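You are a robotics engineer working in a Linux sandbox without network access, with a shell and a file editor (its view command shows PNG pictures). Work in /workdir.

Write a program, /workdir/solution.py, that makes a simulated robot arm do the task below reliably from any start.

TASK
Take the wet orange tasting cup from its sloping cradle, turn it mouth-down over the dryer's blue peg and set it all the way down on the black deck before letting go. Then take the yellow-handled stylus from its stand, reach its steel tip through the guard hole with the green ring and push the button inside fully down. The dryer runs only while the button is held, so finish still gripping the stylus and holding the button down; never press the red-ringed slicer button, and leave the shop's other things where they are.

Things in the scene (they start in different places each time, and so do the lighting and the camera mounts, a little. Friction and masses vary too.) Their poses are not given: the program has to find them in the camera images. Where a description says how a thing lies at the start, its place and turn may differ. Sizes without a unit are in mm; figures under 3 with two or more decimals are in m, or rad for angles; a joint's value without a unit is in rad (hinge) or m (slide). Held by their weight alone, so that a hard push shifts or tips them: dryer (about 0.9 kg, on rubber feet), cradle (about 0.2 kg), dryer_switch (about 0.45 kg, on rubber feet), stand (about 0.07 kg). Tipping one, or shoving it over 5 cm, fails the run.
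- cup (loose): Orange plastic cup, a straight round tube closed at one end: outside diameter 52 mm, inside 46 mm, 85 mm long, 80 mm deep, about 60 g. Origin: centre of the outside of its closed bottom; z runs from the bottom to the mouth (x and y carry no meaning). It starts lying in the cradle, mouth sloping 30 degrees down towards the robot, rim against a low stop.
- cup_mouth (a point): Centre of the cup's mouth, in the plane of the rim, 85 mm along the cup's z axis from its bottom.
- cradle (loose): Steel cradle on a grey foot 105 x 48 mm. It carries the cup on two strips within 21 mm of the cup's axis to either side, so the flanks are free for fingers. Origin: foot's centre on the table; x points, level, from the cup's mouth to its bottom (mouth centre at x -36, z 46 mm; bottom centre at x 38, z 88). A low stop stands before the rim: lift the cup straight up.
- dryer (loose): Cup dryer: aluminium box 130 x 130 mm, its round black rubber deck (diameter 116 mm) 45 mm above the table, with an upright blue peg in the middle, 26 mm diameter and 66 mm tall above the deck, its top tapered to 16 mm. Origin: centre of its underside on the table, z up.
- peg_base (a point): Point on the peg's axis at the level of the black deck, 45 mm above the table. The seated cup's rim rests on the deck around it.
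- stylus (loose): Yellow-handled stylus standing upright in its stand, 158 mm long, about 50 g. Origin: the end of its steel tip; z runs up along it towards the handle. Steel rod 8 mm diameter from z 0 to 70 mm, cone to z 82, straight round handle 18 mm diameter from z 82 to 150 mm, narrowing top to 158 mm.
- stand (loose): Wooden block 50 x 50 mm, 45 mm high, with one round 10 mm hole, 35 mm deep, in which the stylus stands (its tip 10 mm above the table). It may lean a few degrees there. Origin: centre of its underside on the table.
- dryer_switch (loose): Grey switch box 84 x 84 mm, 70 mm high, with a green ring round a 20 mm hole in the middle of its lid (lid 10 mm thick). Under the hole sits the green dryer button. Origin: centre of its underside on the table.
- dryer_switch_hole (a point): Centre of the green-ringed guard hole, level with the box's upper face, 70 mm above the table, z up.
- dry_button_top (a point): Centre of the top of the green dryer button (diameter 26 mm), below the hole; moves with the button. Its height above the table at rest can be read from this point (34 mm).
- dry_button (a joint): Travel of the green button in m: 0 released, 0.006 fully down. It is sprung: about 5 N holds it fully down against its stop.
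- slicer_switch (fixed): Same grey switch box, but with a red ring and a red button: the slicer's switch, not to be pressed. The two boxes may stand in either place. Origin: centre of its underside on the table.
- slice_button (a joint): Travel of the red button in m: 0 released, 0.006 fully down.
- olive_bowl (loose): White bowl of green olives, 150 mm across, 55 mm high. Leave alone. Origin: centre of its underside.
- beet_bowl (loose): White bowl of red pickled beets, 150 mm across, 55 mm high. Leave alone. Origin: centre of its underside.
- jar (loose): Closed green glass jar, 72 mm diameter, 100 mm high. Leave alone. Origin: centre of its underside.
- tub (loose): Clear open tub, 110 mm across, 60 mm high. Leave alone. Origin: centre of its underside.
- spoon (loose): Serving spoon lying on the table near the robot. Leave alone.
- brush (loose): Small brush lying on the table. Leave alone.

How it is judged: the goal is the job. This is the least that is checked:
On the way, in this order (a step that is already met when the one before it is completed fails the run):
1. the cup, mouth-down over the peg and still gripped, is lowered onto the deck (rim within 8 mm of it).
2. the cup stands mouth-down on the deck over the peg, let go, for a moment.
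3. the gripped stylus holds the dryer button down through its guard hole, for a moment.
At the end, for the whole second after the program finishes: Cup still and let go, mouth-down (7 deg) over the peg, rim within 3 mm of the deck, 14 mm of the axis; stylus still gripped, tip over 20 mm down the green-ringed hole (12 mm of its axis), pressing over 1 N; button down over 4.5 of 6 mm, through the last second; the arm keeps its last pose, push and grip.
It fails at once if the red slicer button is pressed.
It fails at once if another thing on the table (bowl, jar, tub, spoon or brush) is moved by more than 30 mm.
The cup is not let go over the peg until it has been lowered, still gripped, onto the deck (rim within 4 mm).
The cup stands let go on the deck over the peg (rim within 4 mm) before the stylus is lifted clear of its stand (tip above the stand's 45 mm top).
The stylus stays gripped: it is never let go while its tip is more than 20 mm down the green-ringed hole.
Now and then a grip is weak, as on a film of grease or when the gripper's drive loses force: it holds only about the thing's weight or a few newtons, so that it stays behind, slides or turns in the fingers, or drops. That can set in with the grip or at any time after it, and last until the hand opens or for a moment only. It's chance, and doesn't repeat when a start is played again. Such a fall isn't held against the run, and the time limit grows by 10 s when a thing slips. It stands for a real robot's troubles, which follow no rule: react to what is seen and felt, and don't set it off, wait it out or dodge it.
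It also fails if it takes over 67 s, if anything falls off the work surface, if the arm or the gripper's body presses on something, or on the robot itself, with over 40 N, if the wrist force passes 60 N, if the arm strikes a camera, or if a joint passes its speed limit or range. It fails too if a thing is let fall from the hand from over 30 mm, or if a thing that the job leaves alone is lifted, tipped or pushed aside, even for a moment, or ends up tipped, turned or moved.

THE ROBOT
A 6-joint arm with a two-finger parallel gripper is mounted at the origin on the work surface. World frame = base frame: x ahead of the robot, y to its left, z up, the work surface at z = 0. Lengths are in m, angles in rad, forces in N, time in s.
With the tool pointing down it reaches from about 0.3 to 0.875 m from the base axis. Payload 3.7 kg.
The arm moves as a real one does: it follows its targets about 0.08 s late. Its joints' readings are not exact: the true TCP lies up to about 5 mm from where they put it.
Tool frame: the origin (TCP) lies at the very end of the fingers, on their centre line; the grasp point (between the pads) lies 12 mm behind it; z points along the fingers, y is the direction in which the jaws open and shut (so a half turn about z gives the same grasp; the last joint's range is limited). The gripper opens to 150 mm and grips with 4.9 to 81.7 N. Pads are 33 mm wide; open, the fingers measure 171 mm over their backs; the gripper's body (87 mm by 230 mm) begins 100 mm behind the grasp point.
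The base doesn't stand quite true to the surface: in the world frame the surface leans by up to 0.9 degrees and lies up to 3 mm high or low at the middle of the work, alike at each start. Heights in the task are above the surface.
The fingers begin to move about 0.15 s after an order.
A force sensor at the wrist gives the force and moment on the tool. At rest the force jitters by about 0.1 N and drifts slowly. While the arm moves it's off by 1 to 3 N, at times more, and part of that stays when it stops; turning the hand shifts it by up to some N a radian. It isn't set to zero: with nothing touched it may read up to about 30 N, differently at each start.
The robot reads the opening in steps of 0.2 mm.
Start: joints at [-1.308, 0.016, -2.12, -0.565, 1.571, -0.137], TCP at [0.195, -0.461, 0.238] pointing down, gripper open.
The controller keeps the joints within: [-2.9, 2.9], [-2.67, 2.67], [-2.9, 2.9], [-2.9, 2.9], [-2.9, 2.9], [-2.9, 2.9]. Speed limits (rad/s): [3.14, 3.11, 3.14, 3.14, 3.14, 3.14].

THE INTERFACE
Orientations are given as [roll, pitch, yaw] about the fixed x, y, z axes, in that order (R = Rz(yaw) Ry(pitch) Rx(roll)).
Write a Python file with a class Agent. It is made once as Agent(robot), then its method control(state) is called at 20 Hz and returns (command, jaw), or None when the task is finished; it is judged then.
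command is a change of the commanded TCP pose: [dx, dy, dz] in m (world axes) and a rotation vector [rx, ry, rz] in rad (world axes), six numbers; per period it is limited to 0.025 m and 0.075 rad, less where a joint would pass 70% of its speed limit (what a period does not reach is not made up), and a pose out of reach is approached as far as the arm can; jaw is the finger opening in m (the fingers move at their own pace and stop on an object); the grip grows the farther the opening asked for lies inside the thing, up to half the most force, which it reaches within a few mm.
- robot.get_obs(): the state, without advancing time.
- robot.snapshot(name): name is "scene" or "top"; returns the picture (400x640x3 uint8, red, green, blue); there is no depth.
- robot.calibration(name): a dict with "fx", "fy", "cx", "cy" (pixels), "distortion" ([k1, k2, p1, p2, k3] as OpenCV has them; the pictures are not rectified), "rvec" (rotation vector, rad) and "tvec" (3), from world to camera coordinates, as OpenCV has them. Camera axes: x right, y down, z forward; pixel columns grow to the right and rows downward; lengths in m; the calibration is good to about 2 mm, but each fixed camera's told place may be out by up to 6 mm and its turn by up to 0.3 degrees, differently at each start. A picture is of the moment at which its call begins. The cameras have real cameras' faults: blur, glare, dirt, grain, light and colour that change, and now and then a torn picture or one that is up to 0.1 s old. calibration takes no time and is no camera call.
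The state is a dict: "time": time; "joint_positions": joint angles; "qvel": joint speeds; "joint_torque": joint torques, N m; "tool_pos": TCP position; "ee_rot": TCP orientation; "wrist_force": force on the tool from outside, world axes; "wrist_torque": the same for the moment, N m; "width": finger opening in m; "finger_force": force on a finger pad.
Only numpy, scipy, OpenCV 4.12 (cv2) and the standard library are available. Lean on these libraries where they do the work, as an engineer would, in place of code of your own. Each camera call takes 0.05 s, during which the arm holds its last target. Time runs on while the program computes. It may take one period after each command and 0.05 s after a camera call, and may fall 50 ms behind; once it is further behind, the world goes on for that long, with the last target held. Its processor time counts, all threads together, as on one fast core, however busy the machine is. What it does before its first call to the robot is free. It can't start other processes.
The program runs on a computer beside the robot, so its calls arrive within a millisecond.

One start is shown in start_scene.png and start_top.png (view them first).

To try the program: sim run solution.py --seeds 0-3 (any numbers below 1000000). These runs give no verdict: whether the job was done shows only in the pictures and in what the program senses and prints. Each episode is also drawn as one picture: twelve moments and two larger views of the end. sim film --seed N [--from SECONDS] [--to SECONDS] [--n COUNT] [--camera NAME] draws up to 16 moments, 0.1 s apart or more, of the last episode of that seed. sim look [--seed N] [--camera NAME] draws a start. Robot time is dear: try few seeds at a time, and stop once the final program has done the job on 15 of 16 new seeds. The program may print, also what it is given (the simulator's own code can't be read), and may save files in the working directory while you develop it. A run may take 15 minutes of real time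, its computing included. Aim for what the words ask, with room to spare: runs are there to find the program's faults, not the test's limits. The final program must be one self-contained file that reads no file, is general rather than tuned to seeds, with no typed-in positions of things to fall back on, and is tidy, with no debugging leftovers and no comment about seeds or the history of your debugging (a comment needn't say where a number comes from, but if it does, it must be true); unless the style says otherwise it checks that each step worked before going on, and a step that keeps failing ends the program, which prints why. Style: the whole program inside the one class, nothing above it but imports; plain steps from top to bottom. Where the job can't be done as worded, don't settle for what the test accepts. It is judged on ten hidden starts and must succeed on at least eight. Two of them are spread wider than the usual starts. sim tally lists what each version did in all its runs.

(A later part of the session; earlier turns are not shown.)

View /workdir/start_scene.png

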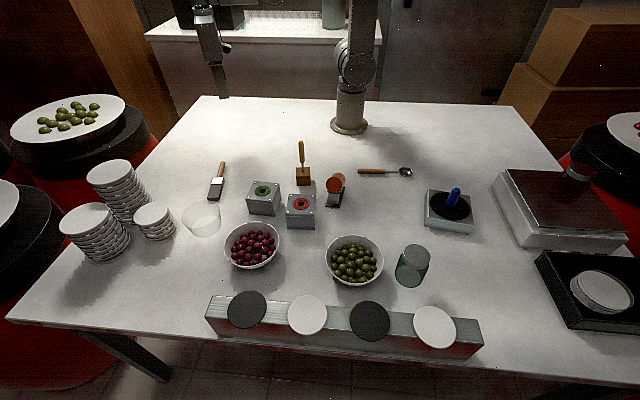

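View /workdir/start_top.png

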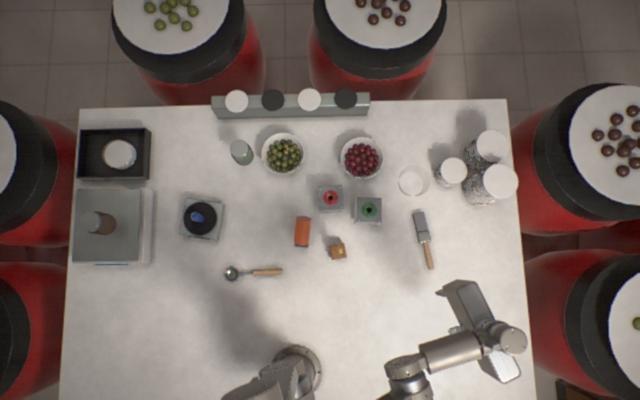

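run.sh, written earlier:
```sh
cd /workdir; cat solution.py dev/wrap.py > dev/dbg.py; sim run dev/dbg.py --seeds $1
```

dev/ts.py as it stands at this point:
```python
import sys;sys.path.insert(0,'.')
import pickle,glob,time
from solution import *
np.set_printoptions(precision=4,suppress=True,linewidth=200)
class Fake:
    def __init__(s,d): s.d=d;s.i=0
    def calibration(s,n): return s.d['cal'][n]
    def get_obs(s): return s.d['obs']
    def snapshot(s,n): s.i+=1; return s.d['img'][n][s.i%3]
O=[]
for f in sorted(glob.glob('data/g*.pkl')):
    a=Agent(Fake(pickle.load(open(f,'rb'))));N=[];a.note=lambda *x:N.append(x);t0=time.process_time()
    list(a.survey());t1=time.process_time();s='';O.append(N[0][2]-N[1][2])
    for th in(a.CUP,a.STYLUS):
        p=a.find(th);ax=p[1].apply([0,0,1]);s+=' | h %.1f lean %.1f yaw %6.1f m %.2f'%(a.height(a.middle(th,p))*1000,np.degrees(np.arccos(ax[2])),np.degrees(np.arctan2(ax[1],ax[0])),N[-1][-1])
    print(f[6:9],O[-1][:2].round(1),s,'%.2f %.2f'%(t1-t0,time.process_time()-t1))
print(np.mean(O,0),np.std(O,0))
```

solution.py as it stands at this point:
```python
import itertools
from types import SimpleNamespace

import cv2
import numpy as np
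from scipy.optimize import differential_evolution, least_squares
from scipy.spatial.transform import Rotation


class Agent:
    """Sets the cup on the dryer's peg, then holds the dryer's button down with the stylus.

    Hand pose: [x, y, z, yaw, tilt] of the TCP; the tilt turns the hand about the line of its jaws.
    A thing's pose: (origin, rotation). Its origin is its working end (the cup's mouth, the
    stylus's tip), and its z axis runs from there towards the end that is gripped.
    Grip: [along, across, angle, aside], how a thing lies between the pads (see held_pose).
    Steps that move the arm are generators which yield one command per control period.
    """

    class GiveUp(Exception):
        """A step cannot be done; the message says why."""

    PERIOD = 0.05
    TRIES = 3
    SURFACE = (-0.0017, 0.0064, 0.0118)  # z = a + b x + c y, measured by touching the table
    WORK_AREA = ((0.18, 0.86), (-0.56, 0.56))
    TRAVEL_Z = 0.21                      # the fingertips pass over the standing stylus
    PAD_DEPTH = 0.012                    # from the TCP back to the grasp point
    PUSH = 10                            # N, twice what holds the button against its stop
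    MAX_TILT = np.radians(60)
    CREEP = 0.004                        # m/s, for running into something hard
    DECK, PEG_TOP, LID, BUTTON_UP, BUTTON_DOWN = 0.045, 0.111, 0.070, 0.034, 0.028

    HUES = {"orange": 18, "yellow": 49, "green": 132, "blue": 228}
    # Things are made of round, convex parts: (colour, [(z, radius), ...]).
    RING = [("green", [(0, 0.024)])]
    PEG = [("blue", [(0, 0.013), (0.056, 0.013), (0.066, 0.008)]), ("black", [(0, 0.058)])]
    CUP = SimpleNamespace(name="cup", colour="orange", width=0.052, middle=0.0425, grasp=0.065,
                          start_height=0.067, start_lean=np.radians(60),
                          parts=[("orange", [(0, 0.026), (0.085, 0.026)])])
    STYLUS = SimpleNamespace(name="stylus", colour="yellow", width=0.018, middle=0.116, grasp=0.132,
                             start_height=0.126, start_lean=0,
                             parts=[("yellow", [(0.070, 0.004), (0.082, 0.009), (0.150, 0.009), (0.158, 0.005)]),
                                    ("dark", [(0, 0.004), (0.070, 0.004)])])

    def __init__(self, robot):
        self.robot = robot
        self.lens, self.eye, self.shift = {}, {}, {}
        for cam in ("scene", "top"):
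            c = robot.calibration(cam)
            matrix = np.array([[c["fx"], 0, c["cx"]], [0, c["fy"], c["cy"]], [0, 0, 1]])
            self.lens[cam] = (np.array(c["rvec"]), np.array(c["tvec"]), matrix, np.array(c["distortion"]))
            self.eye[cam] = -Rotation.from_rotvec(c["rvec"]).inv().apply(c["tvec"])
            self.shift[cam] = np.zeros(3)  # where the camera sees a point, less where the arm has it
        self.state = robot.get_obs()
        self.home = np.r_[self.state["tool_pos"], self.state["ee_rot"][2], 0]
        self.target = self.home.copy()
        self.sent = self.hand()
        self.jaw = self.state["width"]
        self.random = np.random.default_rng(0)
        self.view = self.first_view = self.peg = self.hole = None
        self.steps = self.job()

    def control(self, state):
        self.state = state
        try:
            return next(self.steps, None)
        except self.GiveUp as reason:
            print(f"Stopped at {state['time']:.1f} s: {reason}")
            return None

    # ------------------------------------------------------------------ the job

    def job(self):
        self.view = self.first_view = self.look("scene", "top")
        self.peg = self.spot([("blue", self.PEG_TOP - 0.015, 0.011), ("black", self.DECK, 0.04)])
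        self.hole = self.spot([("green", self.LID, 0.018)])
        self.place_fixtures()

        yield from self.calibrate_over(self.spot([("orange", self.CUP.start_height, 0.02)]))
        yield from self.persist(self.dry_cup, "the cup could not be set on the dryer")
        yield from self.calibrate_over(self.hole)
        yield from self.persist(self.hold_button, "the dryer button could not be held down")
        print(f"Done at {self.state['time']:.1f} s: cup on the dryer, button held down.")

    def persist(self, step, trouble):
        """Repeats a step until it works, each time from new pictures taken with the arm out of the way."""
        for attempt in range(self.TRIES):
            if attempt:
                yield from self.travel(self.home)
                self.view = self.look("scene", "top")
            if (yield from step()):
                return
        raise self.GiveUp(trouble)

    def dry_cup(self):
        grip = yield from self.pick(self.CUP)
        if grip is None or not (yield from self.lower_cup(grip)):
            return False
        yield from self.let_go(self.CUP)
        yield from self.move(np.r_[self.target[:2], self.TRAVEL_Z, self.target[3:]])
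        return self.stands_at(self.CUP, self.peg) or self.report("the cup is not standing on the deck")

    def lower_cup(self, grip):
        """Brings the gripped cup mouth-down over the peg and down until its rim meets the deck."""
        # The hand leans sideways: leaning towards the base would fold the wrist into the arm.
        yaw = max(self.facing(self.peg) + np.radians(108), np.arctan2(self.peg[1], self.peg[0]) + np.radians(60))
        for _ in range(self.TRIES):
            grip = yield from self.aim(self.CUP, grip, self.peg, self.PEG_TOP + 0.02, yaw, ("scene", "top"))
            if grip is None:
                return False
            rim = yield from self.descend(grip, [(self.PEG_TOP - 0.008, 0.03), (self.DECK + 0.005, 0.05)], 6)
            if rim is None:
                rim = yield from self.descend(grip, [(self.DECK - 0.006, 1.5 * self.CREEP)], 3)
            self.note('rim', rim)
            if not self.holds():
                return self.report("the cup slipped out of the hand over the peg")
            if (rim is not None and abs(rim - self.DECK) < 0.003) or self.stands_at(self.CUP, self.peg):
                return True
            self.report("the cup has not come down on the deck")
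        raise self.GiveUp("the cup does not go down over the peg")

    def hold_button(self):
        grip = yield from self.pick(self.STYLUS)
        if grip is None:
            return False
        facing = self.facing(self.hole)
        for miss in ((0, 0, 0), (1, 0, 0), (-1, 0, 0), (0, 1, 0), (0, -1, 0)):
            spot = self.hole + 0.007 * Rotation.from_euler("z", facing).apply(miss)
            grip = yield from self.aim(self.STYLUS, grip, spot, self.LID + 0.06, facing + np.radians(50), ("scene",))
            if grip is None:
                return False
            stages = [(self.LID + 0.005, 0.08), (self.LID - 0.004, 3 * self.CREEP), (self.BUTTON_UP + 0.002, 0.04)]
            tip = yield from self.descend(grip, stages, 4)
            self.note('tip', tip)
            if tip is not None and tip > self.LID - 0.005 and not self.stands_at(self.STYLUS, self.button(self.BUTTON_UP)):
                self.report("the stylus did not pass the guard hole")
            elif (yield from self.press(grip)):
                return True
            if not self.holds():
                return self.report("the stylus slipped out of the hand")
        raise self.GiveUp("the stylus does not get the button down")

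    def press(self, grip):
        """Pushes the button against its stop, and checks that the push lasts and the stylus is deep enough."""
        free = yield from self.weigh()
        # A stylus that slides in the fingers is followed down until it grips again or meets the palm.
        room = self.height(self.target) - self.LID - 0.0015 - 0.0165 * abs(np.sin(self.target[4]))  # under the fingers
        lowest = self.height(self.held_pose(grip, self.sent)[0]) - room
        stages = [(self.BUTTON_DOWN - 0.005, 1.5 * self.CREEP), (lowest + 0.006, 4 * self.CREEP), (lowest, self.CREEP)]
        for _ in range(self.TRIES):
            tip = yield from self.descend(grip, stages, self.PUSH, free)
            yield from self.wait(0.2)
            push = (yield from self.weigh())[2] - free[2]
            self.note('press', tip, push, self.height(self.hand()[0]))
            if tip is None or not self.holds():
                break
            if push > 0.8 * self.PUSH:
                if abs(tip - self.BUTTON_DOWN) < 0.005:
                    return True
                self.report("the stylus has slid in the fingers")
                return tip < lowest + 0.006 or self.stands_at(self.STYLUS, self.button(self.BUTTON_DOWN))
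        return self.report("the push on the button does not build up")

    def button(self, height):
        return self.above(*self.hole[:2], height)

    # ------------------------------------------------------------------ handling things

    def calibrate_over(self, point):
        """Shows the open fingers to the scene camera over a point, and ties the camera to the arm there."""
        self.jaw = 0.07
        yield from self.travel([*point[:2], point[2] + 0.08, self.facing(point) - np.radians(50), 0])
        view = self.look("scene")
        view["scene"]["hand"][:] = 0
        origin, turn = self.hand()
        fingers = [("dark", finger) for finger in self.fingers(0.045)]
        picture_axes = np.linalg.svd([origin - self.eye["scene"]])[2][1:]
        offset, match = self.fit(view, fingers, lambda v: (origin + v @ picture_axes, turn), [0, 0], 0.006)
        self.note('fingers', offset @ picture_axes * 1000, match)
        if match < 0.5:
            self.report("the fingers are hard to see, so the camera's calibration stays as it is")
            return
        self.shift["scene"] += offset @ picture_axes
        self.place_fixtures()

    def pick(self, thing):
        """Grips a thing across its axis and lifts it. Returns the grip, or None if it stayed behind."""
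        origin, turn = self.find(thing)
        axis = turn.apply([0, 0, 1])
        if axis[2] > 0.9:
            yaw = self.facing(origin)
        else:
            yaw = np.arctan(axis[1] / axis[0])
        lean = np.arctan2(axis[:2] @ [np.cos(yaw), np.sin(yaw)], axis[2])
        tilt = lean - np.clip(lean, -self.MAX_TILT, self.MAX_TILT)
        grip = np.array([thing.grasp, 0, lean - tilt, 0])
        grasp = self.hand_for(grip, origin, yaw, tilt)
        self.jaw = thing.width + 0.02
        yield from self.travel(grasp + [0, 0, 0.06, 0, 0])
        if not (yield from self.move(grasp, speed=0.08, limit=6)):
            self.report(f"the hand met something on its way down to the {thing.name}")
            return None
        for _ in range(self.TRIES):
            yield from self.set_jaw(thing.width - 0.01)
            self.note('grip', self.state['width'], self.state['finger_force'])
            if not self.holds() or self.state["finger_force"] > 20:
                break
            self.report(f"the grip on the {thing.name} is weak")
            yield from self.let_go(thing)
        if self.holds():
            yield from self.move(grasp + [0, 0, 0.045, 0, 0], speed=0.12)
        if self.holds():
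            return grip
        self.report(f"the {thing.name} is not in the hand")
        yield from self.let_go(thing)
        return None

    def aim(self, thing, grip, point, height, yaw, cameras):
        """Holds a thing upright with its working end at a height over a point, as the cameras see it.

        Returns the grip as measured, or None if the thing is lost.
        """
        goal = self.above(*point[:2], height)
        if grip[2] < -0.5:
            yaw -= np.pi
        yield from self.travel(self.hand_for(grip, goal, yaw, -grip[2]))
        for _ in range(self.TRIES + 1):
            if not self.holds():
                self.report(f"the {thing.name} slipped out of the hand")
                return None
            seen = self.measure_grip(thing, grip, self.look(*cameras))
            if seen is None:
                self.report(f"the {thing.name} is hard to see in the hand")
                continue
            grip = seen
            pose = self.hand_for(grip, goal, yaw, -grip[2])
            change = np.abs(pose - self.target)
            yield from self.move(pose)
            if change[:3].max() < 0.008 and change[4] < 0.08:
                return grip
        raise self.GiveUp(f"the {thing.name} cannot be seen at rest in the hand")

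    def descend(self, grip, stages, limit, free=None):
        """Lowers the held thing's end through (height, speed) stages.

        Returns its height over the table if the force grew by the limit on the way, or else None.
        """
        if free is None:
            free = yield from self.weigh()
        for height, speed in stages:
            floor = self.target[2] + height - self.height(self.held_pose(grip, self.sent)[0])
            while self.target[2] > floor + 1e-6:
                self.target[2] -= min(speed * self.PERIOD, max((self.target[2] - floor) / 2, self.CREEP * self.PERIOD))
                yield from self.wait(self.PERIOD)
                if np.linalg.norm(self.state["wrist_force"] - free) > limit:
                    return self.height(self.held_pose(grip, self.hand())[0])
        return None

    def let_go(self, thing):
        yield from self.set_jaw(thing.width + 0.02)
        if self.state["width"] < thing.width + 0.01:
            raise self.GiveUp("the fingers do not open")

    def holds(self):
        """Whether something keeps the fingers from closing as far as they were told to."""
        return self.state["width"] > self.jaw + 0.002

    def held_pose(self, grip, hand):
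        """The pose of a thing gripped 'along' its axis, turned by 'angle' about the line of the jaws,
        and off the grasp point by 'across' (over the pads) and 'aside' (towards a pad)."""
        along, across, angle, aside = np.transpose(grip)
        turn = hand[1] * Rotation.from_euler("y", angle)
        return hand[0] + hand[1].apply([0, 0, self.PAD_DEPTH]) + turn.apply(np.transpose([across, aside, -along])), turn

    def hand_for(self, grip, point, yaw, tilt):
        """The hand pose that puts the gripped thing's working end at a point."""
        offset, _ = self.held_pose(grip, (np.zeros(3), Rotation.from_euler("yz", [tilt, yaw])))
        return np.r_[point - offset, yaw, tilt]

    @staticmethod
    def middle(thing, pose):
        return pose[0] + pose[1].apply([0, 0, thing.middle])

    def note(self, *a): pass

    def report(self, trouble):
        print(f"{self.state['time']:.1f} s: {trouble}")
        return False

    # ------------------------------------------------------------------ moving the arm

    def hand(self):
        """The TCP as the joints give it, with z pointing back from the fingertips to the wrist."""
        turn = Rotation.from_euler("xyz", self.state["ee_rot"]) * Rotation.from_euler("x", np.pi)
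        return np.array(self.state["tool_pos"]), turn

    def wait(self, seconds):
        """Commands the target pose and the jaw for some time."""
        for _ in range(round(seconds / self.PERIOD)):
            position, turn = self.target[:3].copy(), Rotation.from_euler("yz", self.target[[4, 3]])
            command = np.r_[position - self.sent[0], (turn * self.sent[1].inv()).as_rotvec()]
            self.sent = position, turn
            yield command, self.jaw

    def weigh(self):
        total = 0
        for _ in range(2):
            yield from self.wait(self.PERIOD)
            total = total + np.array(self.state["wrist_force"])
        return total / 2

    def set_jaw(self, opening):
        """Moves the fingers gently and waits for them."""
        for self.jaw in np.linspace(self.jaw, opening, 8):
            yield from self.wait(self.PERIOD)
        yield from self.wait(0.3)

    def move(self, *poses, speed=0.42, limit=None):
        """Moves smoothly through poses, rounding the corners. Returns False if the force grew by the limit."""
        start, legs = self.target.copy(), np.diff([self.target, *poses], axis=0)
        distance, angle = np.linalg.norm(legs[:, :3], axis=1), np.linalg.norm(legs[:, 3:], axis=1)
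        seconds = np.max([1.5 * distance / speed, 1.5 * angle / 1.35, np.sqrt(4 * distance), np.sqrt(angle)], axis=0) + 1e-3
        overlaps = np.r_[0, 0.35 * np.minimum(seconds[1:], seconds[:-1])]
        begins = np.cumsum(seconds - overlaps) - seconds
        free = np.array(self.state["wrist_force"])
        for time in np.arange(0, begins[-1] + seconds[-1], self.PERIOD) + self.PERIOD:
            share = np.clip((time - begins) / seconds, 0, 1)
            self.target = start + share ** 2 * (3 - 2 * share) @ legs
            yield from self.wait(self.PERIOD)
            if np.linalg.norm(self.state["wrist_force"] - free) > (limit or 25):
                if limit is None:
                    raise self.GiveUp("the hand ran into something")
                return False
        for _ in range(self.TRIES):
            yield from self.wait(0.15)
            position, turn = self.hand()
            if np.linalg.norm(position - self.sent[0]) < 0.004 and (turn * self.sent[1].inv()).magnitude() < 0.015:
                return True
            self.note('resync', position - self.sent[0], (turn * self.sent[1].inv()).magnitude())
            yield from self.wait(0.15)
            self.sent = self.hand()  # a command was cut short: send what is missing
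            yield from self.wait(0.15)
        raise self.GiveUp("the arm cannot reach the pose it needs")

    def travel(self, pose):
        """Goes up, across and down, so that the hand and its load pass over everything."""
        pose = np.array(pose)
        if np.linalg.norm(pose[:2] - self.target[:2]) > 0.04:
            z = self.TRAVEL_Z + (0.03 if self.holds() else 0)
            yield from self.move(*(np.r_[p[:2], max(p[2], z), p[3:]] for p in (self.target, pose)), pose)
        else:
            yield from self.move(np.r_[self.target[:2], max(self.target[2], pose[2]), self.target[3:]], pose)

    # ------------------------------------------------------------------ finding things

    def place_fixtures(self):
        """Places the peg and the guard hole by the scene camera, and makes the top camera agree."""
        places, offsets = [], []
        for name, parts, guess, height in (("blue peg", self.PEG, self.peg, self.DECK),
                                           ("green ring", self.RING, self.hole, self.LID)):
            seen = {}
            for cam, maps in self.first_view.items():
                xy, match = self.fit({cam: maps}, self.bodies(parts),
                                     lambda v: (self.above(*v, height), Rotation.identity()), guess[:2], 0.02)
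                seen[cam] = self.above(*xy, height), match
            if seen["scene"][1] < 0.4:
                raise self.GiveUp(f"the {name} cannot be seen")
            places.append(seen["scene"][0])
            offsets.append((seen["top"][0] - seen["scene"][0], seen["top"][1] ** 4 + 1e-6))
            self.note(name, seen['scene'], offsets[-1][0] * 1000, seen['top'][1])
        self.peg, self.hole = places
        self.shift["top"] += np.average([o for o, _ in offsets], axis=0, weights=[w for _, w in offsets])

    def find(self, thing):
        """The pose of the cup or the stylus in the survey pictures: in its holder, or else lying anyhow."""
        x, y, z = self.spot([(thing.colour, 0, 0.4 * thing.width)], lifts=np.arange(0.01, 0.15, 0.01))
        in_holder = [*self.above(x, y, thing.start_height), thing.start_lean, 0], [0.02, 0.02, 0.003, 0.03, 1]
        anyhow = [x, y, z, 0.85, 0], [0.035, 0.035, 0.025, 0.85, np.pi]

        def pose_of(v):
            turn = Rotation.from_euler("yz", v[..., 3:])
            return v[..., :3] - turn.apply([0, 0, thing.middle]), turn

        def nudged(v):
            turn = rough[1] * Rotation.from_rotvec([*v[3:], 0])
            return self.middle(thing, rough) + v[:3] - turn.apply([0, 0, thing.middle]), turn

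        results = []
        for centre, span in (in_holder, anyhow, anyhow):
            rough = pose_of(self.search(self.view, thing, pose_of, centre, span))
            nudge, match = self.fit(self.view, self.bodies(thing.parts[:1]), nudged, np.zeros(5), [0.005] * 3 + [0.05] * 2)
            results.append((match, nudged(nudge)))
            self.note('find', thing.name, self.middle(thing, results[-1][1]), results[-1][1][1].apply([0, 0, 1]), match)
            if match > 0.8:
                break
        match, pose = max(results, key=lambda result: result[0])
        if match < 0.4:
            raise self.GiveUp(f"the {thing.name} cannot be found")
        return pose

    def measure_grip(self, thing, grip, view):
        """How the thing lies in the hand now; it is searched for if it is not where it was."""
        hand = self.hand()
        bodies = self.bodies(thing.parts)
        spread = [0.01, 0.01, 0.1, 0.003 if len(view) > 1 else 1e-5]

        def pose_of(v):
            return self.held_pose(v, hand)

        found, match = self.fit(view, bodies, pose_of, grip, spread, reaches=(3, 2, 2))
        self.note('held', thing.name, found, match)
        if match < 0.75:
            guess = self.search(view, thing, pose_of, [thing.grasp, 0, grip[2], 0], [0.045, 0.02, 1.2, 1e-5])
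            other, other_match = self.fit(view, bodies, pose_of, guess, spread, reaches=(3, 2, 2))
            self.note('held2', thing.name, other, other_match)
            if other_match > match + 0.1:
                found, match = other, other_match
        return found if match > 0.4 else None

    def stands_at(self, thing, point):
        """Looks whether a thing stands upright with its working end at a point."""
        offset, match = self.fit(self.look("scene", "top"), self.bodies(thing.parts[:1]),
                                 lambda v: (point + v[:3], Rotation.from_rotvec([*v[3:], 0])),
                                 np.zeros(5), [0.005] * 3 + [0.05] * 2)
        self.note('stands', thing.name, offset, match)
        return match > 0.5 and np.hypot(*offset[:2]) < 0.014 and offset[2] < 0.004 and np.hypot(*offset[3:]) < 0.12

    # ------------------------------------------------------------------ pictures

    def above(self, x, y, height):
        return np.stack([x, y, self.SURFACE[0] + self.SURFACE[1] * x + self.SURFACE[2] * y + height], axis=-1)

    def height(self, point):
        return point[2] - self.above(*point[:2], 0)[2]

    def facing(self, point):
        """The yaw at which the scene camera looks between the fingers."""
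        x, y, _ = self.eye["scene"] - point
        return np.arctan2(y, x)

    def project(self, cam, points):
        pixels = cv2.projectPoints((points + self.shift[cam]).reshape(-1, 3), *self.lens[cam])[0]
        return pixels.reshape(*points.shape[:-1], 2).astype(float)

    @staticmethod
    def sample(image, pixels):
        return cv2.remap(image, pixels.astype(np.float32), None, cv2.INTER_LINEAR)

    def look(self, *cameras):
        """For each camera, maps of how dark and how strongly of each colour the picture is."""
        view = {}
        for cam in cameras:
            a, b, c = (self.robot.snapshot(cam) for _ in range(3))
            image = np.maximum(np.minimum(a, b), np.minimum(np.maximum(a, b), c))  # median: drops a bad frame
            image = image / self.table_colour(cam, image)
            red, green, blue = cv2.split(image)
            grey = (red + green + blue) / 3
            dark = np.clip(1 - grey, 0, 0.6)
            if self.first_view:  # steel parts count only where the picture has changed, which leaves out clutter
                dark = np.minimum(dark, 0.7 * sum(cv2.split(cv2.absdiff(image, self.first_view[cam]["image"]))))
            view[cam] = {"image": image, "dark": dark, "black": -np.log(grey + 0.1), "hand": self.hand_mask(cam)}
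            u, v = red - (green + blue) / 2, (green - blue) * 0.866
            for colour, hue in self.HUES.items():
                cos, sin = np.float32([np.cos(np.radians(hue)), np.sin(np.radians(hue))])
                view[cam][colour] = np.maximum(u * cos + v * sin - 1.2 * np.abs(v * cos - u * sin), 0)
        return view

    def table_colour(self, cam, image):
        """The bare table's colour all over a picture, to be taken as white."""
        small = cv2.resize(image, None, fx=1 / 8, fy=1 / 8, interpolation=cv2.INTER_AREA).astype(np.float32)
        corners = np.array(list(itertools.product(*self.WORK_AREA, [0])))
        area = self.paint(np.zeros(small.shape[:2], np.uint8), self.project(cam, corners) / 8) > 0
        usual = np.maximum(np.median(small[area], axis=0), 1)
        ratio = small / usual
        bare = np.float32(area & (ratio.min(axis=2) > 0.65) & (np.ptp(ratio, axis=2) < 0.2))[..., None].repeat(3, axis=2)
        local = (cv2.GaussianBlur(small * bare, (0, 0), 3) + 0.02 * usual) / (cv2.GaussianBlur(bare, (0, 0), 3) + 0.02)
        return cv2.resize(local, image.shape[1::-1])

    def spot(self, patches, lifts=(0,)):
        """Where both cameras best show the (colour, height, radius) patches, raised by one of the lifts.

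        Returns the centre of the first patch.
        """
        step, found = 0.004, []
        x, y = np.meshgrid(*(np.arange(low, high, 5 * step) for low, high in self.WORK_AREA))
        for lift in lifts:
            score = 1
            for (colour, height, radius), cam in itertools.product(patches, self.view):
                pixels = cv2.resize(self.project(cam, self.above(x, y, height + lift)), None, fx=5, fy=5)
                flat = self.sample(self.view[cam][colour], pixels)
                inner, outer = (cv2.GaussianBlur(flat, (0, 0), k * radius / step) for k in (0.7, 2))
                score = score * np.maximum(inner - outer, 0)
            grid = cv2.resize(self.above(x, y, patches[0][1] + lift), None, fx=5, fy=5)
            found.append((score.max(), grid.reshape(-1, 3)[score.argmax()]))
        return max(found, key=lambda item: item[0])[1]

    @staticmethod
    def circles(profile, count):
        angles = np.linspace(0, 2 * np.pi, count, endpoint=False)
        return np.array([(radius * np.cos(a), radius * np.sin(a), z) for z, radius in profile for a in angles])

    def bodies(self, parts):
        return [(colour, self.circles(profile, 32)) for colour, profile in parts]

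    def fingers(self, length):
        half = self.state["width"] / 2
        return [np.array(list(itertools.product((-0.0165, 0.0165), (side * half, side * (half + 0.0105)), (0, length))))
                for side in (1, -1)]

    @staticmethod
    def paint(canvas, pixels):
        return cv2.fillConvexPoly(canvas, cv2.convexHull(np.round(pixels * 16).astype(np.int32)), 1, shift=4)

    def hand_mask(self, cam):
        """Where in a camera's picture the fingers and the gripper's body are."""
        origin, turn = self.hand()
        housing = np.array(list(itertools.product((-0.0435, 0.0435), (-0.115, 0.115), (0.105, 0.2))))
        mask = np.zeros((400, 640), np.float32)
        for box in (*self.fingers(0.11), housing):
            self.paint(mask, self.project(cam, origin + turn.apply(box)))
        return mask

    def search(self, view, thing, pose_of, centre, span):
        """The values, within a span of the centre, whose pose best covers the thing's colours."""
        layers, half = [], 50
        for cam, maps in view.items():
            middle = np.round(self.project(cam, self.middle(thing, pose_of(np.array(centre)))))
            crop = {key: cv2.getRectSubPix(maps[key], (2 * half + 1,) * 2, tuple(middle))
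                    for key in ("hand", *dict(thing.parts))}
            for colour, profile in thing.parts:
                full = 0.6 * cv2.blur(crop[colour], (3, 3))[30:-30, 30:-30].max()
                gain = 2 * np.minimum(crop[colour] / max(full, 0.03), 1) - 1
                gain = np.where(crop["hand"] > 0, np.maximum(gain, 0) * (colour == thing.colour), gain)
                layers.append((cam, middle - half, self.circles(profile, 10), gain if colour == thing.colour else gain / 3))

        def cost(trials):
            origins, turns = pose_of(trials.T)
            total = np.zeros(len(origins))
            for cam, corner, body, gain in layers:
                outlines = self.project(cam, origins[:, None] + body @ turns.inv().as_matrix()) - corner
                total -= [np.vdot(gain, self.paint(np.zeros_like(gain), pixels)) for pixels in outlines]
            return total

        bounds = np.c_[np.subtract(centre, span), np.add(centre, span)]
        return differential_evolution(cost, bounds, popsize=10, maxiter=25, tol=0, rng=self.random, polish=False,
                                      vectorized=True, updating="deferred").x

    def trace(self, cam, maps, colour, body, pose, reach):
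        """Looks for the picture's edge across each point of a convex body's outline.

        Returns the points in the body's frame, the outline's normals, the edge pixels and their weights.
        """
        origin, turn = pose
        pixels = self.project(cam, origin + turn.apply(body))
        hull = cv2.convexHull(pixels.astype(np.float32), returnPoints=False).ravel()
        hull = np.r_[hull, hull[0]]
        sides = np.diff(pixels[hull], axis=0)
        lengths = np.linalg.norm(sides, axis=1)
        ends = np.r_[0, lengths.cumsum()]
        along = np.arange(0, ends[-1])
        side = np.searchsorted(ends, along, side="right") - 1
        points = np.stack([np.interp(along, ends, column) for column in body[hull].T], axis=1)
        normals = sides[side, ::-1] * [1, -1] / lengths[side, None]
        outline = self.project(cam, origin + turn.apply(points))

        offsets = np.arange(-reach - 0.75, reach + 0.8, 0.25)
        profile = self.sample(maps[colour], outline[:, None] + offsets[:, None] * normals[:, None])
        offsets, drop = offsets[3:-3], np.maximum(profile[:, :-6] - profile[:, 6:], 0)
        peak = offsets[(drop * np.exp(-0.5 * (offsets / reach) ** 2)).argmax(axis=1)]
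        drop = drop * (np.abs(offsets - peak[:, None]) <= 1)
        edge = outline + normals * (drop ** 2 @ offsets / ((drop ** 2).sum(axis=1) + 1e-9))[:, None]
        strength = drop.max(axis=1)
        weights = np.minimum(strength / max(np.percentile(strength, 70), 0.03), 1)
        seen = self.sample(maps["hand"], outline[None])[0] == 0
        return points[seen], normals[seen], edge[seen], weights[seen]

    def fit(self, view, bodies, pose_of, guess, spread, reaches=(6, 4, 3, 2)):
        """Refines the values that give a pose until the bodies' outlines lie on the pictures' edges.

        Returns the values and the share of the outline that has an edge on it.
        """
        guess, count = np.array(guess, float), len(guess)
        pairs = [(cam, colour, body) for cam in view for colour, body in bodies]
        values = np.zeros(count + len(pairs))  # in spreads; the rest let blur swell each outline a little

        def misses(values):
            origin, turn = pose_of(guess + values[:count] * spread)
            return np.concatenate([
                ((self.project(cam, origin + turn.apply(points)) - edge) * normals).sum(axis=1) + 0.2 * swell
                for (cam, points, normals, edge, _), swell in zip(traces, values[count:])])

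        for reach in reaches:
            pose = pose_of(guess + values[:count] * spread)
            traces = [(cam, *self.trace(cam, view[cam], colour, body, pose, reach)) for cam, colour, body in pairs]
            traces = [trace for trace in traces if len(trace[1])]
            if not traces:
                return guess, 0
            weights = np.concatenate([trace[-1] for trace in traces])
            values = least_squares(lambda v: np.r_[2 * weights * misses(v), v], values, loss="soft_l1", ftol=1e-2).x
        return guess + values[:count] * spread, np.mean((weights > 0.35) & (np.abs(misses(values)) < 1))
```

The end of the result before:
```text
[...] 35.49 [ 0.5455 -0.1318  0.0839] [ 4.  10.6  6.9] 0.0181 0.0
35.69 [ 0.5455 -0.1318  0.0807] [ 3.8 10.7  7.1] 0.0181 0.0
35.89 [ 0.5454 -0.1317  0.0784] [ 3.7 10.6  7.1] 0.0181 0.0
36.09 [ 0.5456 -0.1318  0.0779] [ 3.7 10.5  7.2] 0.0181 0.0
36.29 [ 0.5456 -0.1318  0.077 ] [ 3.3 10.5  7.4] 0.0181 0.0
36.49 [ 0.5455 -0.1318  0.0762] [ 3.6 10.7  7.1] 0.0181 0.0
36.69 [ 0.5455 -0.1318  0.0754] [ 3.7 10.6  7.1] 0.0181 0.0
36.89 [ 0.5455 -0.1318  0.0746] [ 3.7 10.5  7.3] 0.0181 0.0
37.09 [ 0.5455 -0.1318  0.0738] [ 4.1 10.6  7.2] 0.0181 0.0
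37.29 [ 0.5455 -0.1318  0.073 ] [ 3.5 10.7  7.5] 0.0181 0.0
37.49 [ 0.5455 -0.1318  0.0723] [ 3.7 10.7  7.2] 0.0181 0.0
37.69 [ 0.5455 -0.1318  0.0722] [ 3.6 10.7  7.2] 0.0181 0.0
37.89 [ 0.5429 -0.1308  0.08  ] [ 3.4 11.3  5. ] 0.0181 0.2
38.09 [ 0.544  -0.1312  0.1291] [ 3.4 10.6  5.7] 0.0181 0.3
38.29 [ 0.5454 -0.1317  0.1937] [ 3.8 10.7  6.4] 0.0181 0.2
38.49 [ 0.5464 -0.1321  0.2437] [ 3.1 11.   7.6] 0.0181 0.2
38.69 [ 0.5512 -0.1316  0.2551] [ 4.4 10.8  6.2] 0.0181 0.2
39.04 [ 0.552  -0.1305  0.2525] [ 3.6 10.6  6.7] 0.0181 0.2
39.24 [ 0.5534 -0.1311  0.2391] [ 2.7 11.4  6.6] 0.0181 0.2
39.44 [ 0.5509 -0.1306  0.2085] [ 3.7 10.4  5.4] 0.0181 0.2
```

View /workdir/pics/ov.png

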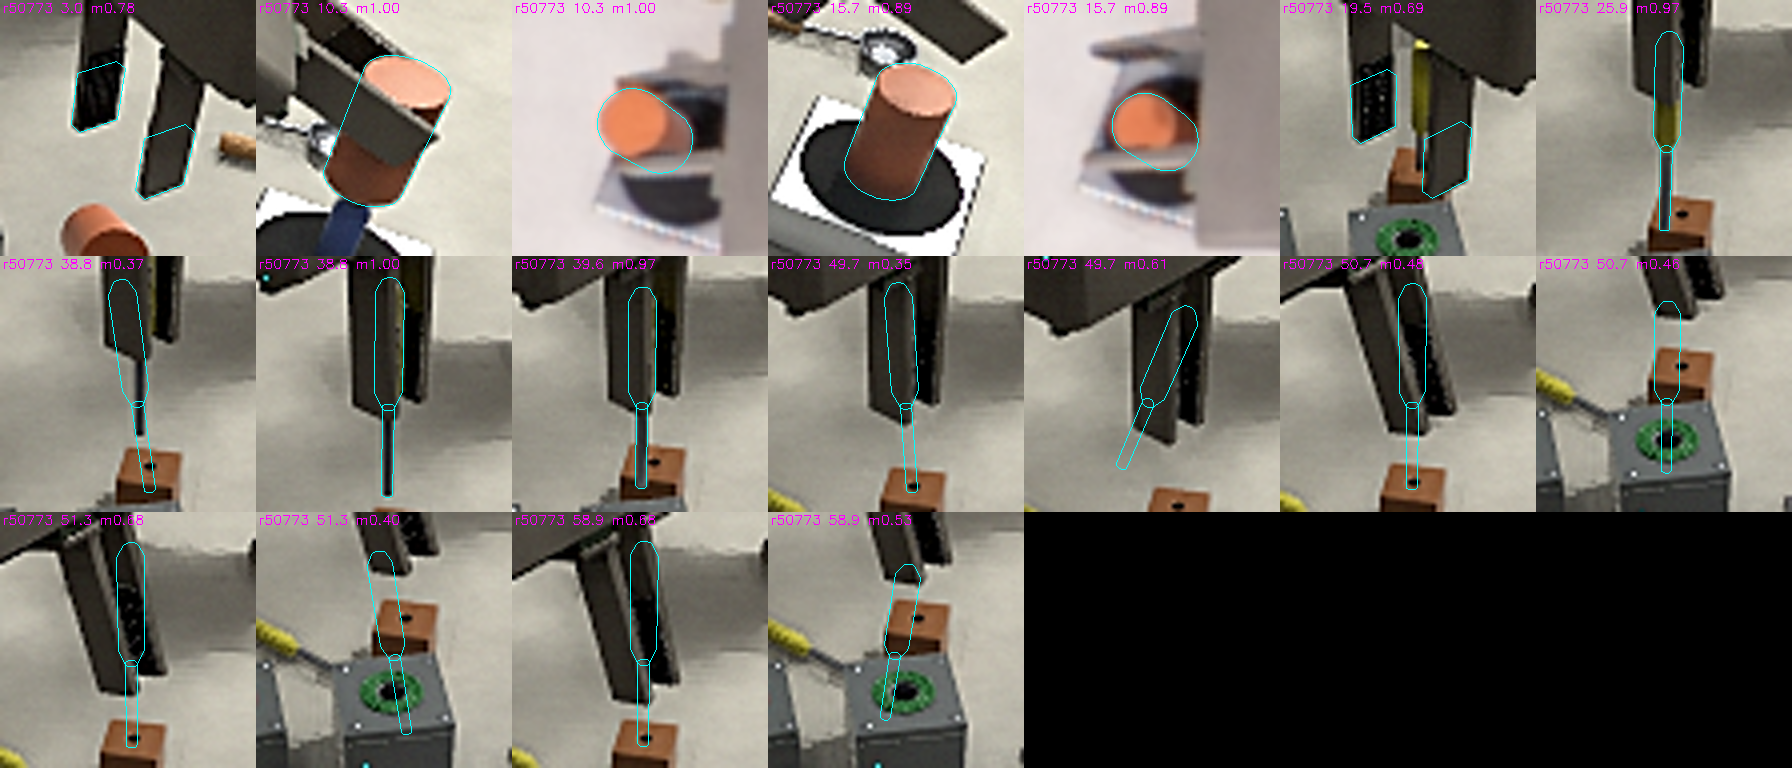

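```bash
cd /workdir; python3 - <<'E'
import pickle,numpy as np,glob
np.set_printoptions(precision=4,suppress=True,linewidth=200)
d=pickle.load(open('logs/r64638.pkl','rb'))
for st,tg,j in d['log']:
    if 22.9<st['time']<25.9: print('%.2f'%st['time'],round(j,4),st['wrist_force'].round(1),round(st['width'],4),round(st['finger_force'],1))
for f in glob.glob('logs/*'):
    L=pickle.load(open(f,'rb'))['log'];F=np.array([l[0]['finger_force'] for l in L]);J=np.array([l[2] for l in L])
    ok=np.array([i>8 and (np.abs(J[i-8:i+1]-J[i])<1e-6).all() and min(abs(J[i]-.042),abs(J[i]-.008))<1e-6 for i in range(len(J))]);print(f,F[ok].min().round(1))
E
```

```text
22.94 0.038 [ 3.2  8.7 -1.9] 0.038 0.0
22.99 0.0337 [ 3.1  8.5 -2. ] 0.038 0.0
23.04 0.0294 [ 3.1  8.5 -1.7] 0.038 0.0
23.09 0.0251 [ 3.2  8.8 -1.9] 0.038 0.0
23.14 0.0209 [ 3.1  8.3 -1.9] 0.0355 0.0
23.19 0.0166 [ 3.   8.8 -2. ] 0.0319 0.0
23.24 0.0123 [ 3.   8.7 -1.9] 0.0278 0.0
23.29 0.008 [ 3.2  8.5 -2. ] 0.0235 0.0
23.34 0.008 [ 3.1  8.2 -1.9] 0.0193 0.0
23.39 0.008 [ 3.   8.4 -1.8] 0.0173 40.8
23.44 0.008 [ 3.   8.4 -1.7] 0.0173 40.8
23.49 0.008 [ 2.9  8.3 -1.6] 0.0173 40.8
23.54 0.008 [ 3.   8.6 -1.5] 0.0173 40.8
23.59 0.008 [ 3.   8.7 -2.8] 0.0177 13.2
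23.64 0.008 [ 3.4  8.7 -2.8] 0.0177 7.8
23.69 0.0123 [ 3.3  8.6 -2.7] 0.0177 7.3
23.74 0.0166 [ 3.2  8.5 -2.7] 0.0177 7.3
23.79 0.0209 [ 3.3  8.6 -2.6] 0.0177 7.3
23.84 0.0251 [ 3.4  8.9 -2.3] 0.0173 40.9
23.89 0.0294 [ 2.9  8.6 -2.7] 0.0173 33.3
23.94 0.0337 [ 3.1  8.9 -2.2] 0.0195 0.0
23.99 0.038 [ 3.1  8.6 -2.4] 0.0229 0.0
24.04 0.038 [ 3.2  8.5 -2.1] 0.0268 0.0
24.09 0.038 [ 3.4  8.6 -2.4] 0.0311 0.0
24.14 0.038 [ 3.3  8.6 -2.1] 0.0353 0.0
24.19 0.038 [ 3.2  8.6 -2. ] 0.0369 0.0
24.24 0.038 [ 3.1  8.6 -2. ] 0.0378 0.0
24.29 0.038 [ 3.5  8.7 -2.1] 0.038 0.0
24.34 0.038 [ 3.5  8.8 -2.4] 0.038 0.0
24.39 0.0337 [ 3.2  8.6 -2. ] 0.038 0.0
24.44 0.0294 [ 3.2  8.7 -2.4] 0.038 0.0
24.49 0.0251 [ 3.4  8.3 -2.5] 0.038 0.0
24.54 0.0209 [ 3.2  8.7 -2.2] 0.0355 0.0
24.59 0.0166 [ 3.3  8.6 -2.2] 0.0319 0.0
24.64 0.0123 [ 3.3  8.7 -2. ] 0.0278 0.0
24.69 0.008 [ 3.5  8.3 -2.1] 0.0235 0.0
24.74 0.008 [ 3.2  8.7 -2.2] 0.0193 0.0
24.79 0.008 [ 3.4  8.6 -1.8] 0.0173 40.9
24.84 0.008 [ 3.3  8.6 -1.9] 0.0173 40.8
24.89 0.008 [ 3.2  8.6 -2. ] 0.0173 40.8
24.94 0.008 [ 3.2  8.9 -2. ] 0.0173 40.8
24.99 0.008 [ 3.3  8.6 -2.1] 0.0173 40.8
25.04 0.008 [ 3.2  8.6 -3.4] 0.0173 40.8
25.09 0.008 [ 3.   8.2 -2.9] 0.0173 40.8
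25.14 0.008 [ 3.1  9.  -3.9] 0.0173 40.8
25.19 0.008 [ 3.3  9.3 -3.8] 0.0209 0.0
25.24 0.008 [ 2.8  9.1 -3.1] 0.0242 0.0
25.29 0.008 [ 3.7  7.9 -2.5] 0.0254 0.0
25.34 0.008 [ 4.3  8.1 -2.5] 0.0258 0.0
25.39 0.008 [ 4.5  8.  -2.6] 0.026 0.0
25.44 0.008 [ 2.8  7.7 -2. ] 0.026 0.0
25.49 0.008 [ 2.6  7.6 -0.8] 0.026 0.0
25.54 0.008 [ 2.4  8.9 -0.5] 0.026 0.0
25.59 0.008 [ 3.7  8.4 -0.6] 0.026 0.0
25.64 0.008 [ 3.5  8.9 -1.3] 0.026 0.0
25.69 0.008 [ 3.1  9.1 -2.1] 0.0221 0.0
25.74 0.008 [ 3.1  8.7 -2.3] 0.015 0.0
25.79 0.008 [ 3.   9.2 -1.8] 0.0106 0.0
25.84 0.008 [ 3.3  8.8 -3. ] 0.0089 0.0
25.89 0.008 [ 2.5  9.3 -4.1] 0.0083 0.0
logs/r50773.pkl 0.0
logs/r86655.pkl 40.8
logs/r83346.pkl 40.8
logs/r21508.pkl 40.8
logs/r70642.pkl 40.8
logs/r51724.pkl 4.2
logs/r85230.pkl 10.9
logs/r52437.pkl 40.8
logs/r21402.pkl 40.7
logs/r99031.pkl 40.8
logs/r88057.pkl 40.8
logs/r64638.pkl 0.0
```

```bash
cd /workdir; python3 - <<'E'
import pickle,numpy as np,glob
np.set_printoptions(precision=4,suppress=True,linewidth=200)
for f in ('r51724','r85230'):
    L=pickle.load(open(f'logs/{f}.pkl','rb'))['log'];F=np.array([l[0]['finger_force'] for l in L]);J=np.array([l[2] for l in L])
    ok=np.array([i>8 and (np.abs(J[i-8:i+1]-J[i])<1e-6).all() and min(abs(J[i]-.042),abs(J[i]-.008))<1e-6 for i in range(len(J))]);ii=np.where(ok&(F<38))[0];print(f,len(ii))
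    for i in sorted(set(range(ii[0]-2,ii[0]+4))|set(ii[::8])|set(range(ii[-1]-3,ii[-1]+5))):
        st,tg,j=L[i];print('%.2f'%st['time'],round(j,4),st['tool_pos'],st['wrist_force'].round(1),round(st['width'],4),round(st['finger_force'],1))
E
```

```text
r51724 2
8.19 0.042 [0.5189 0.0645 0.2403] [ 1.6 -0.8 -0.6] 0.0522 40.8
8.24 0.042 [0.5221 0.0738 0.2402] [ 1.5  0.2 -0.6] 0.0522 40.8
8.29 0.042 [0.5254 0.0834 0.24  ] [1.2 0.5 1. ] 0.0526 12.8
8.34 0.042 [0.5286 0.0933 0.2399] [ 1.8 -0.9  0.4] 0.0528 4.2
8.39 0.042 [0.5319 0.1031 0.2396] [ 0.8 -1.7  1.2] 0.0516 40.9
8.44 0.042 [0.5352 0.1127 0.2394] [ 2.4 -0.2 -0. ] 0.0516 40.8
8.49 0.042 [0.5385 0.1223 0.2392] [ 2.3 -0.9 -0.7] 0.0516 40.8
8.54 0.042 [0.5415 0.1318 0.2387] [ 2.5 -0.6 -0.8] 0.0516 40.8
r85230 79
10.03 0.042 [0.5968 0.2572 0.1929] [-5.6 -1.9 -6.2] 0.0524 40.8
10.08 0.042 [0.597  0.2573 0.1936] [-6.7 -1.9 -5.5] 0.0524 40.8
10.43 0.042 [0.5976 0.2576 0.1958] [-6.1 -2.3 -5.8] 0.0526 13.1
10.48 0.042 [0.5977 0.2582 0.1964] [-6.1 -1.8 -5.2] 0.0528 11.1
10.53 0.042 [0.5978 0.2589 0.1966] [-6.3 -1.8 -4.9] 0.0528 10.9
10.58 0.042 [0.5977 0.2593 0.1963] [-6.2 -1.8 -5.4] 0.0528 10.9
10.83 0.042 [0.5977 0.2594 0.1949] [-6.  -1.7 -4.8] 0.0528 10.9
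11.23 0.042 [0.5972 0.2594 0.1817] [-5.8 -1.9 -5.5] 0.0528 10.9
11.63 0.042 [0.5972 0.2594 0.1699] [-6.6 -2.3 -5.8] 0.0528 10.9
12.03 0.042 [0.5974 0.2594 0.161 ] [-6.3 -2.3 -4.8] 0.0528 10.9
12.43 0.042 [0.597  0.2593 0.1399] [-6.3 -1.7 -5.1] 0.0528 10.9
12.83 0.042 [0.5971 0.2593 0.1201] [-6.2 -2.1 -5.8] 0.0528 10.9
13.23 0.042 [0.5973 0.2592 0.1139] [-6.2 -2.1 -5.4] 0.0528 10.9
13.63 0.042 [0.5972 0.2593 0.1115] [-6.2 -2.  -5.4] 0.0528 10.9
14.03 0.042 [0.5973 0.2593 0.1092] [-6.2 -2.3 -4. ] 0.0528 10.9
14.18 0.042 [0.5974 0.2593 0.1085] [-5.9 -2.5 -4. ] 0.0528 10.9
14.23 0.042 [0.5974 0.2593 0.1082] [-6.2 -2.6 -3.8] 0.0528 10.9
14.28 0.042 [0.5974 0.2593 0.1079] [-5.9 -2.2 -4. ] 0.0528 10.9
14.33 0.042 [0.5974 0.2593 0.1076] [-5.5 -2.4 -3.8] 0.0528 10.9
14.38 0.042 [0.5974 0.2594 0.1074] [-6.9 -3.4 -1.5] 0.0522 40.9
14.43 0.042 [0.5974 0.2594 0.1074] [-8.1 -4.3  0.4] 0.0522 40.8
14.48 0.0463 [0.5974 0.2594 0.1073] [-8.8 -4.3  1.3] 0.0522 40.8
14.53 0.0506 [0.5975 0.2594 0.1074] [-9.  -4.3  1. ] 0.0522 40.8
```

```bash
cd /workdir; python3 - <<'E'
exec(open('dev/ed.py').read())
between("    def job(self)","    def persist",'''    def job(self):
        self.view = self.first_view = self.look("scene", "top")
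        self.peg = self.spot(self.view, [("blue", self.PEG_TOP - 0.015, 0.011), ("black", self.DECK, 0.04)])
        self.hole = self.spot(self.view, [("green", self.LID, 0.018)])
        self.place_fixtures()

        yield from self.calibrate_over(self.spot(self.view, self.CUP.in_holder))
        yield from self.persist(self.dry_cup, "the cup could not be set on the dryer")
        yield from self.calibrate_over(self.hole)
        yield from self.persist(self.hold_button, "the dryer button could not be held down")
        print(f"Done at {self.state['time']:.1f} s: cup on the dryer, button held down.")

''')
between("    def hold_button(self)","    # ------------------------------------------------------------------ handling",'''    def hold_button(self):
        grip = yield from self.pick(self.STYLUS)
        if grip is None:
            return False
        misses, stand = 0, None
        for _ in range(2 * self.TRIES):
            point = self.hole + 0.006 * self.search_step(self.hole, misses)
            grip = yield from self.aim(self.STYLUS, grip, point, self.LID + 0.06, self.side_view(self.hole), ("scene",))
            if grip is None:
                return False
            if stand is None:  # where the rod was when the fingers closed
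                origin, turn = self.held_pose(grip, self.hand_at(self.picked_at))
                stand = origin + turn.apply([0, 0, 0.018])
            stages = [(self.LID + 0.005, 0.08), (self.LID - 0.004, 3 * self.CREEP), (self.BUTTON_UP + 0.002, 0.04)]
            tip = yield from self.descend(grip, stages, 4)
            self.note('tip', tip)
            if tip is not None and tip > self.LID - 0.005:
                self.report("the stylus met the lid beside the guard hole")
                misses += 1
                continue
            tip = yield from self.press(grip)
            if not self.holds():
                return self.report("the stylus slipped out of the hand")
            if tip is None:
                self.report("the grip is too weak to push the button: the stylus goes back for a new one")
                yield from self.return_stylus(grip, stand)
                return False
            if abs(tip - self.BUTTON_DOWN) < 0.005:
                return True
            self.report("the push did not end at the button's stop")
        raise self.GiveUp("the stylus does not get the button down")

    def press(self, grip):
        """Pushes down until the push is firm and lasts. Returns the tip's height, or None if the stylus slides."""
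        free = yield from self.weigh()
        stages = [(self.BUTTON_DOWN - 0.004, 1.5 * self.CREEP), (self.BUTTON_DOWN - 0.016, 3 * self.CREEP)]
        for _ in range(self.TRIES):
            tip = yield from self.descend(grip, stages, self.PUSH, free)
            if tip is None:
                break
            yield from self.wait(0.2)
            push = (yield from self.weigh())[2] - free[2]
            self.note('press', tip, push)
            if push > 0.8 * self.PUSH:
                return tip
        return None

    def return_stylus(self, grip, stand):
        """Feels for the stand's hole with the stylus, and lets go of it there."""
        if self.height(stand) < 0.018 or abs(grip[2]) > 0.5:
            raise self.GiveUp("the stylus was not taken from its stand, so the way back is not known")
        grip = yield from self.aim(self.STYLUS, grip, stand, self.STAND_TOP + 0.06, self.side_view(stand), ("scene",))
        if grip is None:
            return
        for misses in range(3 * self.TRIES):
            point = self.above(*(stand + 0.002 * self.search_step(stand, misses))[:2], self.STAND_TOP + 0.004)
            yield from self.travel(self.hand_for(grip, point, self.picked_at[3], -grip[2]))
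            touch = yield from self.descend(grip, [(self.STAND_TOP - 0.007, 2 * self.CREEP)], 1.2)
            self.note('stand', misses, touch)
            if touch is None:
                yield from self.descend(grip, [(0.012, 0.03)], 4)
                yield from self.let_go(self.STYLUS)
                return
        raise self.GiveUp("the stylus does not find the hole of its stand")

    def search_step(self, point, misses):
        """Unit steps round a point, first along the scene camera's line of sight, where it is least sure."""
        if not misses:
            return np.zeros(3)
        angle = self.facing(point) + np.radians((0, 180, 90, 270, 45, 225, 135, 315)[misses - 1])
        return np.array([np.cos(angle), np.sin(angle), 0])

''')
rep("self.facing(point) - np.radians(50), 0])","self.facing(point) - np.radians(50), 0])")
rep("    def project(",'''    def side_view(self, point):
        """A yaw at which the scene camera sees how a thing leans between the pads."""
        return self.facing(point) + np.radians(50)

    def project(''')
rep("    DECK, PEG_TOP, LID, BUTTON_UP, BUTTON_DOWN = 0.045, 0.111, 0.070, 0.034, 0.028\n","    DECK, PEG_TOP, STAND_TOP = 0.045, 0.111, 0.045\n    LID, BUTTON_UP, BUTTON_DOWN = 0.070, 0.034, 0.028\n")
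rep("start_height=0.067, start_lean=np.radians(60),","in_holder=[(\"orange\", 0.067, 0.02)], holder_height=0.067, holder_lean=np.radians(60),")
rep("start_height=0.126, start_lean=0,","in_holder=[(\"yellow\", 0.135, 0.007), (\"orange\", 0.04, 0.025)], holder_height=0.126, holder_lean=0,")
rep("def spot(self, patches","def spot(self, view, patches");rep("product(patches, self.view)","product(patches, view)");rep("self.sample(self.view[cam][colour], pixels)","self.sample(view[cam][colour], pixels)")
between("        x, y, z = self.spot([(thing","        def pose_of",'''        x, y, _ = self.spot(self.first_view, thing.in_holder)
        pose, match = self.fit_loose(thing, [*self.above(x, y, thing.holder_height), thing.holder_lean, 0],
                                     [0.02, 0.02, 0.003, 0.03, 1])
        if match < 0.8 and self.view is not self.first_view:
            patches = [(key, 0, 0.4 * thing.width) for key in (thing.colour, "changed")]
            centre = self.spot(self.view, patches, lifts=np.arange(0.01, 0.15, 0.01))
            if self.sample(self.view["scene"]["changed"], self.project("scene", centre[None, None])) > 0.15:
                results = [self.fit_loose(thing, [*centre, 0.85, 0], [0.035, 0.035, 0.02, 0.85, np.pi]) for _ in range(2)]
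                pose, match = max([(pose, match), *results], key=lambda result: result[1])
        if match < 0.5:
            raise self.GiveUp(f"the {thing.name} cannot be found")
        return pose

    def fit_loose(self, thing, centre, span):
        """The best pose within a span of [x, y, z of the thing's middle, lean, yaw], and how well it matches."""
''')
between("        results = []\n","    def measure_grip",'''        rough = pose_of(self.search(self.view, thing, pose_of, centre, span))
        nudge, match = self.fit(self.view, self.bodies(thing.parts[:1]), nudged, np.zeros(5), [0.005] * 3 + [0.05] * 2)
        self.note('find', thing.name, self.middle(thing, nudged(nudge)), nudged(nudge)[1].apply([0, 0, 1]), match)
        return nudged(nudge), match

''')
rep('''how well it matches."""
        def''','''how well it matches."""

        def''')
between("            dark = np.clip(1 - grey","            u, v = red",'''            changed = np.ones_like(grey)
            if self.first_view:
                changed = np.minimum(0.7 * sum(cv2.split(cv2.absdiff(image, self.first_view[cam]["image"]))), 1)
            view[cam] = {"image": image, "changed": changed, "hand": self.hand_mask(cam), "black": -np.log(grey + 0.1),
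                         "dark": np.minimum(np.clip(1 - grey, 0, 0.6), changed)}  # steel, without the still clutter
''')
rep("        grasp = self.hand_for(grip, origin, yaw, tilt)\n",'''        grasp = self.hand_for(grip, origin, yaw, tilt)
        raised = max(0.002 + self.PAD_WIDTH / 2 * abs(np.sin(tilt)) - self.height(grasp), 0)  # keeps the fingers off the table
        grip[1] = raised * np.sign(lean)
        self.picked_at = grasp = self.hand_for(grip, origin, yaw, tilt)
''')
rep("    PAD_DEPTH =","    PAD_WIDTH = 0.033\n    PAD_DEPTH =")
rep("self.peg = self.hole = None","self.peg = self.hole = self.picked_at = None")
rep("(np.zeros(3), Rotation.from_euler(\"yz\", [tilt, yaw]))","self.hand_at([0, 0, 0, yaw, tilt])")
rep("position, turn = self.target[:3].copy(), Rotation.from_euler(\"yz\", self.target[[4, 3]])","position, turn = self.hand_at(self.target)")
rep("    def wait(self",'''    @staticmethod
    def hand_at(pose):
        return np.array(pose[:3]), Rotation.from_euler("yz", [pose[4], pose[3]])

    def wait(self''')
save()
t=open('dev/ts.py').read().replace("list(a.survey())","next(a.steps)");open('dev/ts.py','w').write(t)
E
OMP_NUM_THREADS=1 python3 dev/ts.py | awk '{print $1,$(NF-12),$(NF-11),$(NF-10),$(NF-9),$(NF-8),$(NF-7),$(NF-6),$(NF-2)}' | column -c 200
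sh dev/run.sh 13 "" "
def job(s):
    s.view=s.first_view=s.look('scene','top');s.peg=s.spot(s.view,[('blue',.096,.011),('black',.045,.04)]);s.hole=s.spot(s.view,[('green',.07,.018)]);s.place_fixtures()
    yield from s.calibrate_over(s.hole)
    grip=yield from s.pick(s.STYLUS);base=s.picked_at.copy()
    for d in [(0,0),(1.5,0),(0,0),(0,1.5),(0,0),(-2.5,0),(0,0),(0,-2.5),(0,0),(3.5,0)]:
        yield from s.travel(base+[d[0]*.001,d[1]*.001,.039,0,0]);yield from s.wait(.2);f=yield from s.weigh();n=len(s.log)
        t=yield from s.descend(grip,[(.037,.008)],4,f)
        print(d,t,[round(float(np.linalg.norm(l[0]['wrist_force']-f)),1) for l in s.log[n:]])
    yield from s.travel(base+[0,0,.039,0,0])
Agent.job=job"
```

```text
seed 13: ran (25.75 s, 0.15 s of it while the program computed)
  peaks (forces smoothed over 0.04 s; joint_speed as a share of its limit): {'wrist_N': 5.89, 'joint_speed': 0.31}
  printed:
      2.45 fingers [-1.9267  4.4914 -0.5633] 0.7658
      2.45 find stylus [ 0.3945 -0.1517  0.1251] [-0.0056 -0.0127  0.9999] 1.0
      6.60 grip 0.0171 40.8493
    (0, 0) None [0.6, 0.7, 0.6, 0.5, 0.3, 0.8, 0.5, 0.4, 0.3, 0.4, 0.3, 0.2, 0.3, 0.5, 0.7, 0.5, 0.3, 0.5, 0.7, 0.4, 0.5, 0.2, 0.3, 0.4, 0.3, 0.3, 0.3, 0.6, 0.5, 0.3, 0.2, 0.3]
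    (1.5, 0) 0.045188204113391174 [0.3, 0.4, 0.6, 0.5, 0.8, 0.4, 0.5, 0.5, 0.4, 0.4, 0.3, 2.0, 3.7, 5.9]
    (0, 0) None [0.4, 0.3, 0.3, 0.6, 0.4, 0.4, 0.2, 0.4, 0.5, 0.4, 0.5, 0.5, 1.3, 0.7, 0.5, 0.4, 0.4, 0.6, 0.2, 0.7, 0.5, 0.4, 0.4, 0.7, 0.6, 0.6, 0.5, 0.3, 0.5, 0.7, 0.4, 0.4]
    (0, 1.5) None [0.3, 0.3, 0.6, 0.3, 0.4, 0.3, 0.5, 0.6, 0.9, 1.0, 0.6, 0.4, 0.3, 0.4, 0.2, 0.3, 0.3, 0.3, 0.5, 0.6, 0.2, 0.5, 0.3, 0.5, 0.4, 0.3, 0.4, 0.1, 0.5, 0.2, 0.6, 0.1]
    (0, 0) 0.04511554183085901 [0.6, 0.5, 0.3, 0.5, 0.6, 0.5, 0.5, 0.3, 0.9, 0.7, 0.3, 1.5, 3.3, 5.2]
    (-2.5, 0) 0.045088140586849124 [0.2, 0.4, 0.6, 0.3, 0.3, 0.3, 0.4, 0.2, 0.3, 0.9, 0.9, 0.8, 2.6, 4.3]
    (0, 0) 0.04517035455018083 [0.4, 0.8, 0.4, 0.3, 0.2, 0.5, 0.1, 0.2, 0.2, 0.4, 0.3, 1.6, 3.6, 6.0]
    (0, -2.5) 0.04539029697444106 [0.0, 0.3, 0.4, 0.3, 0.4, 0.3, 0.4, 0.4, 0.1, 0.2, 0.0, 0.3, 4.3]
    (0, 0) 0.04519347475706504 [0.4, 0.2, 0.7, 0.6, 0.4, 0.3, 0.1, 0.4, 0.3, 0.1, 0.2, 0.3, 2.9, 5.1]
    (3.5, 0) 0.045401796328166356 [0.3, 0.7, 0.3, 0.3, 0.3, 0.4, 0.3, 0.2, 0.3, 0.3, 0.2, 3.0, 4.4]
    log r26459
seed 13 drawn, picture: /workdir/pics/film_49_13.png
1 run
bash: column: command not found
awk: cmd. line:1: (FILENAME=- FNR=29) fatal: attempt to access field -6
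```

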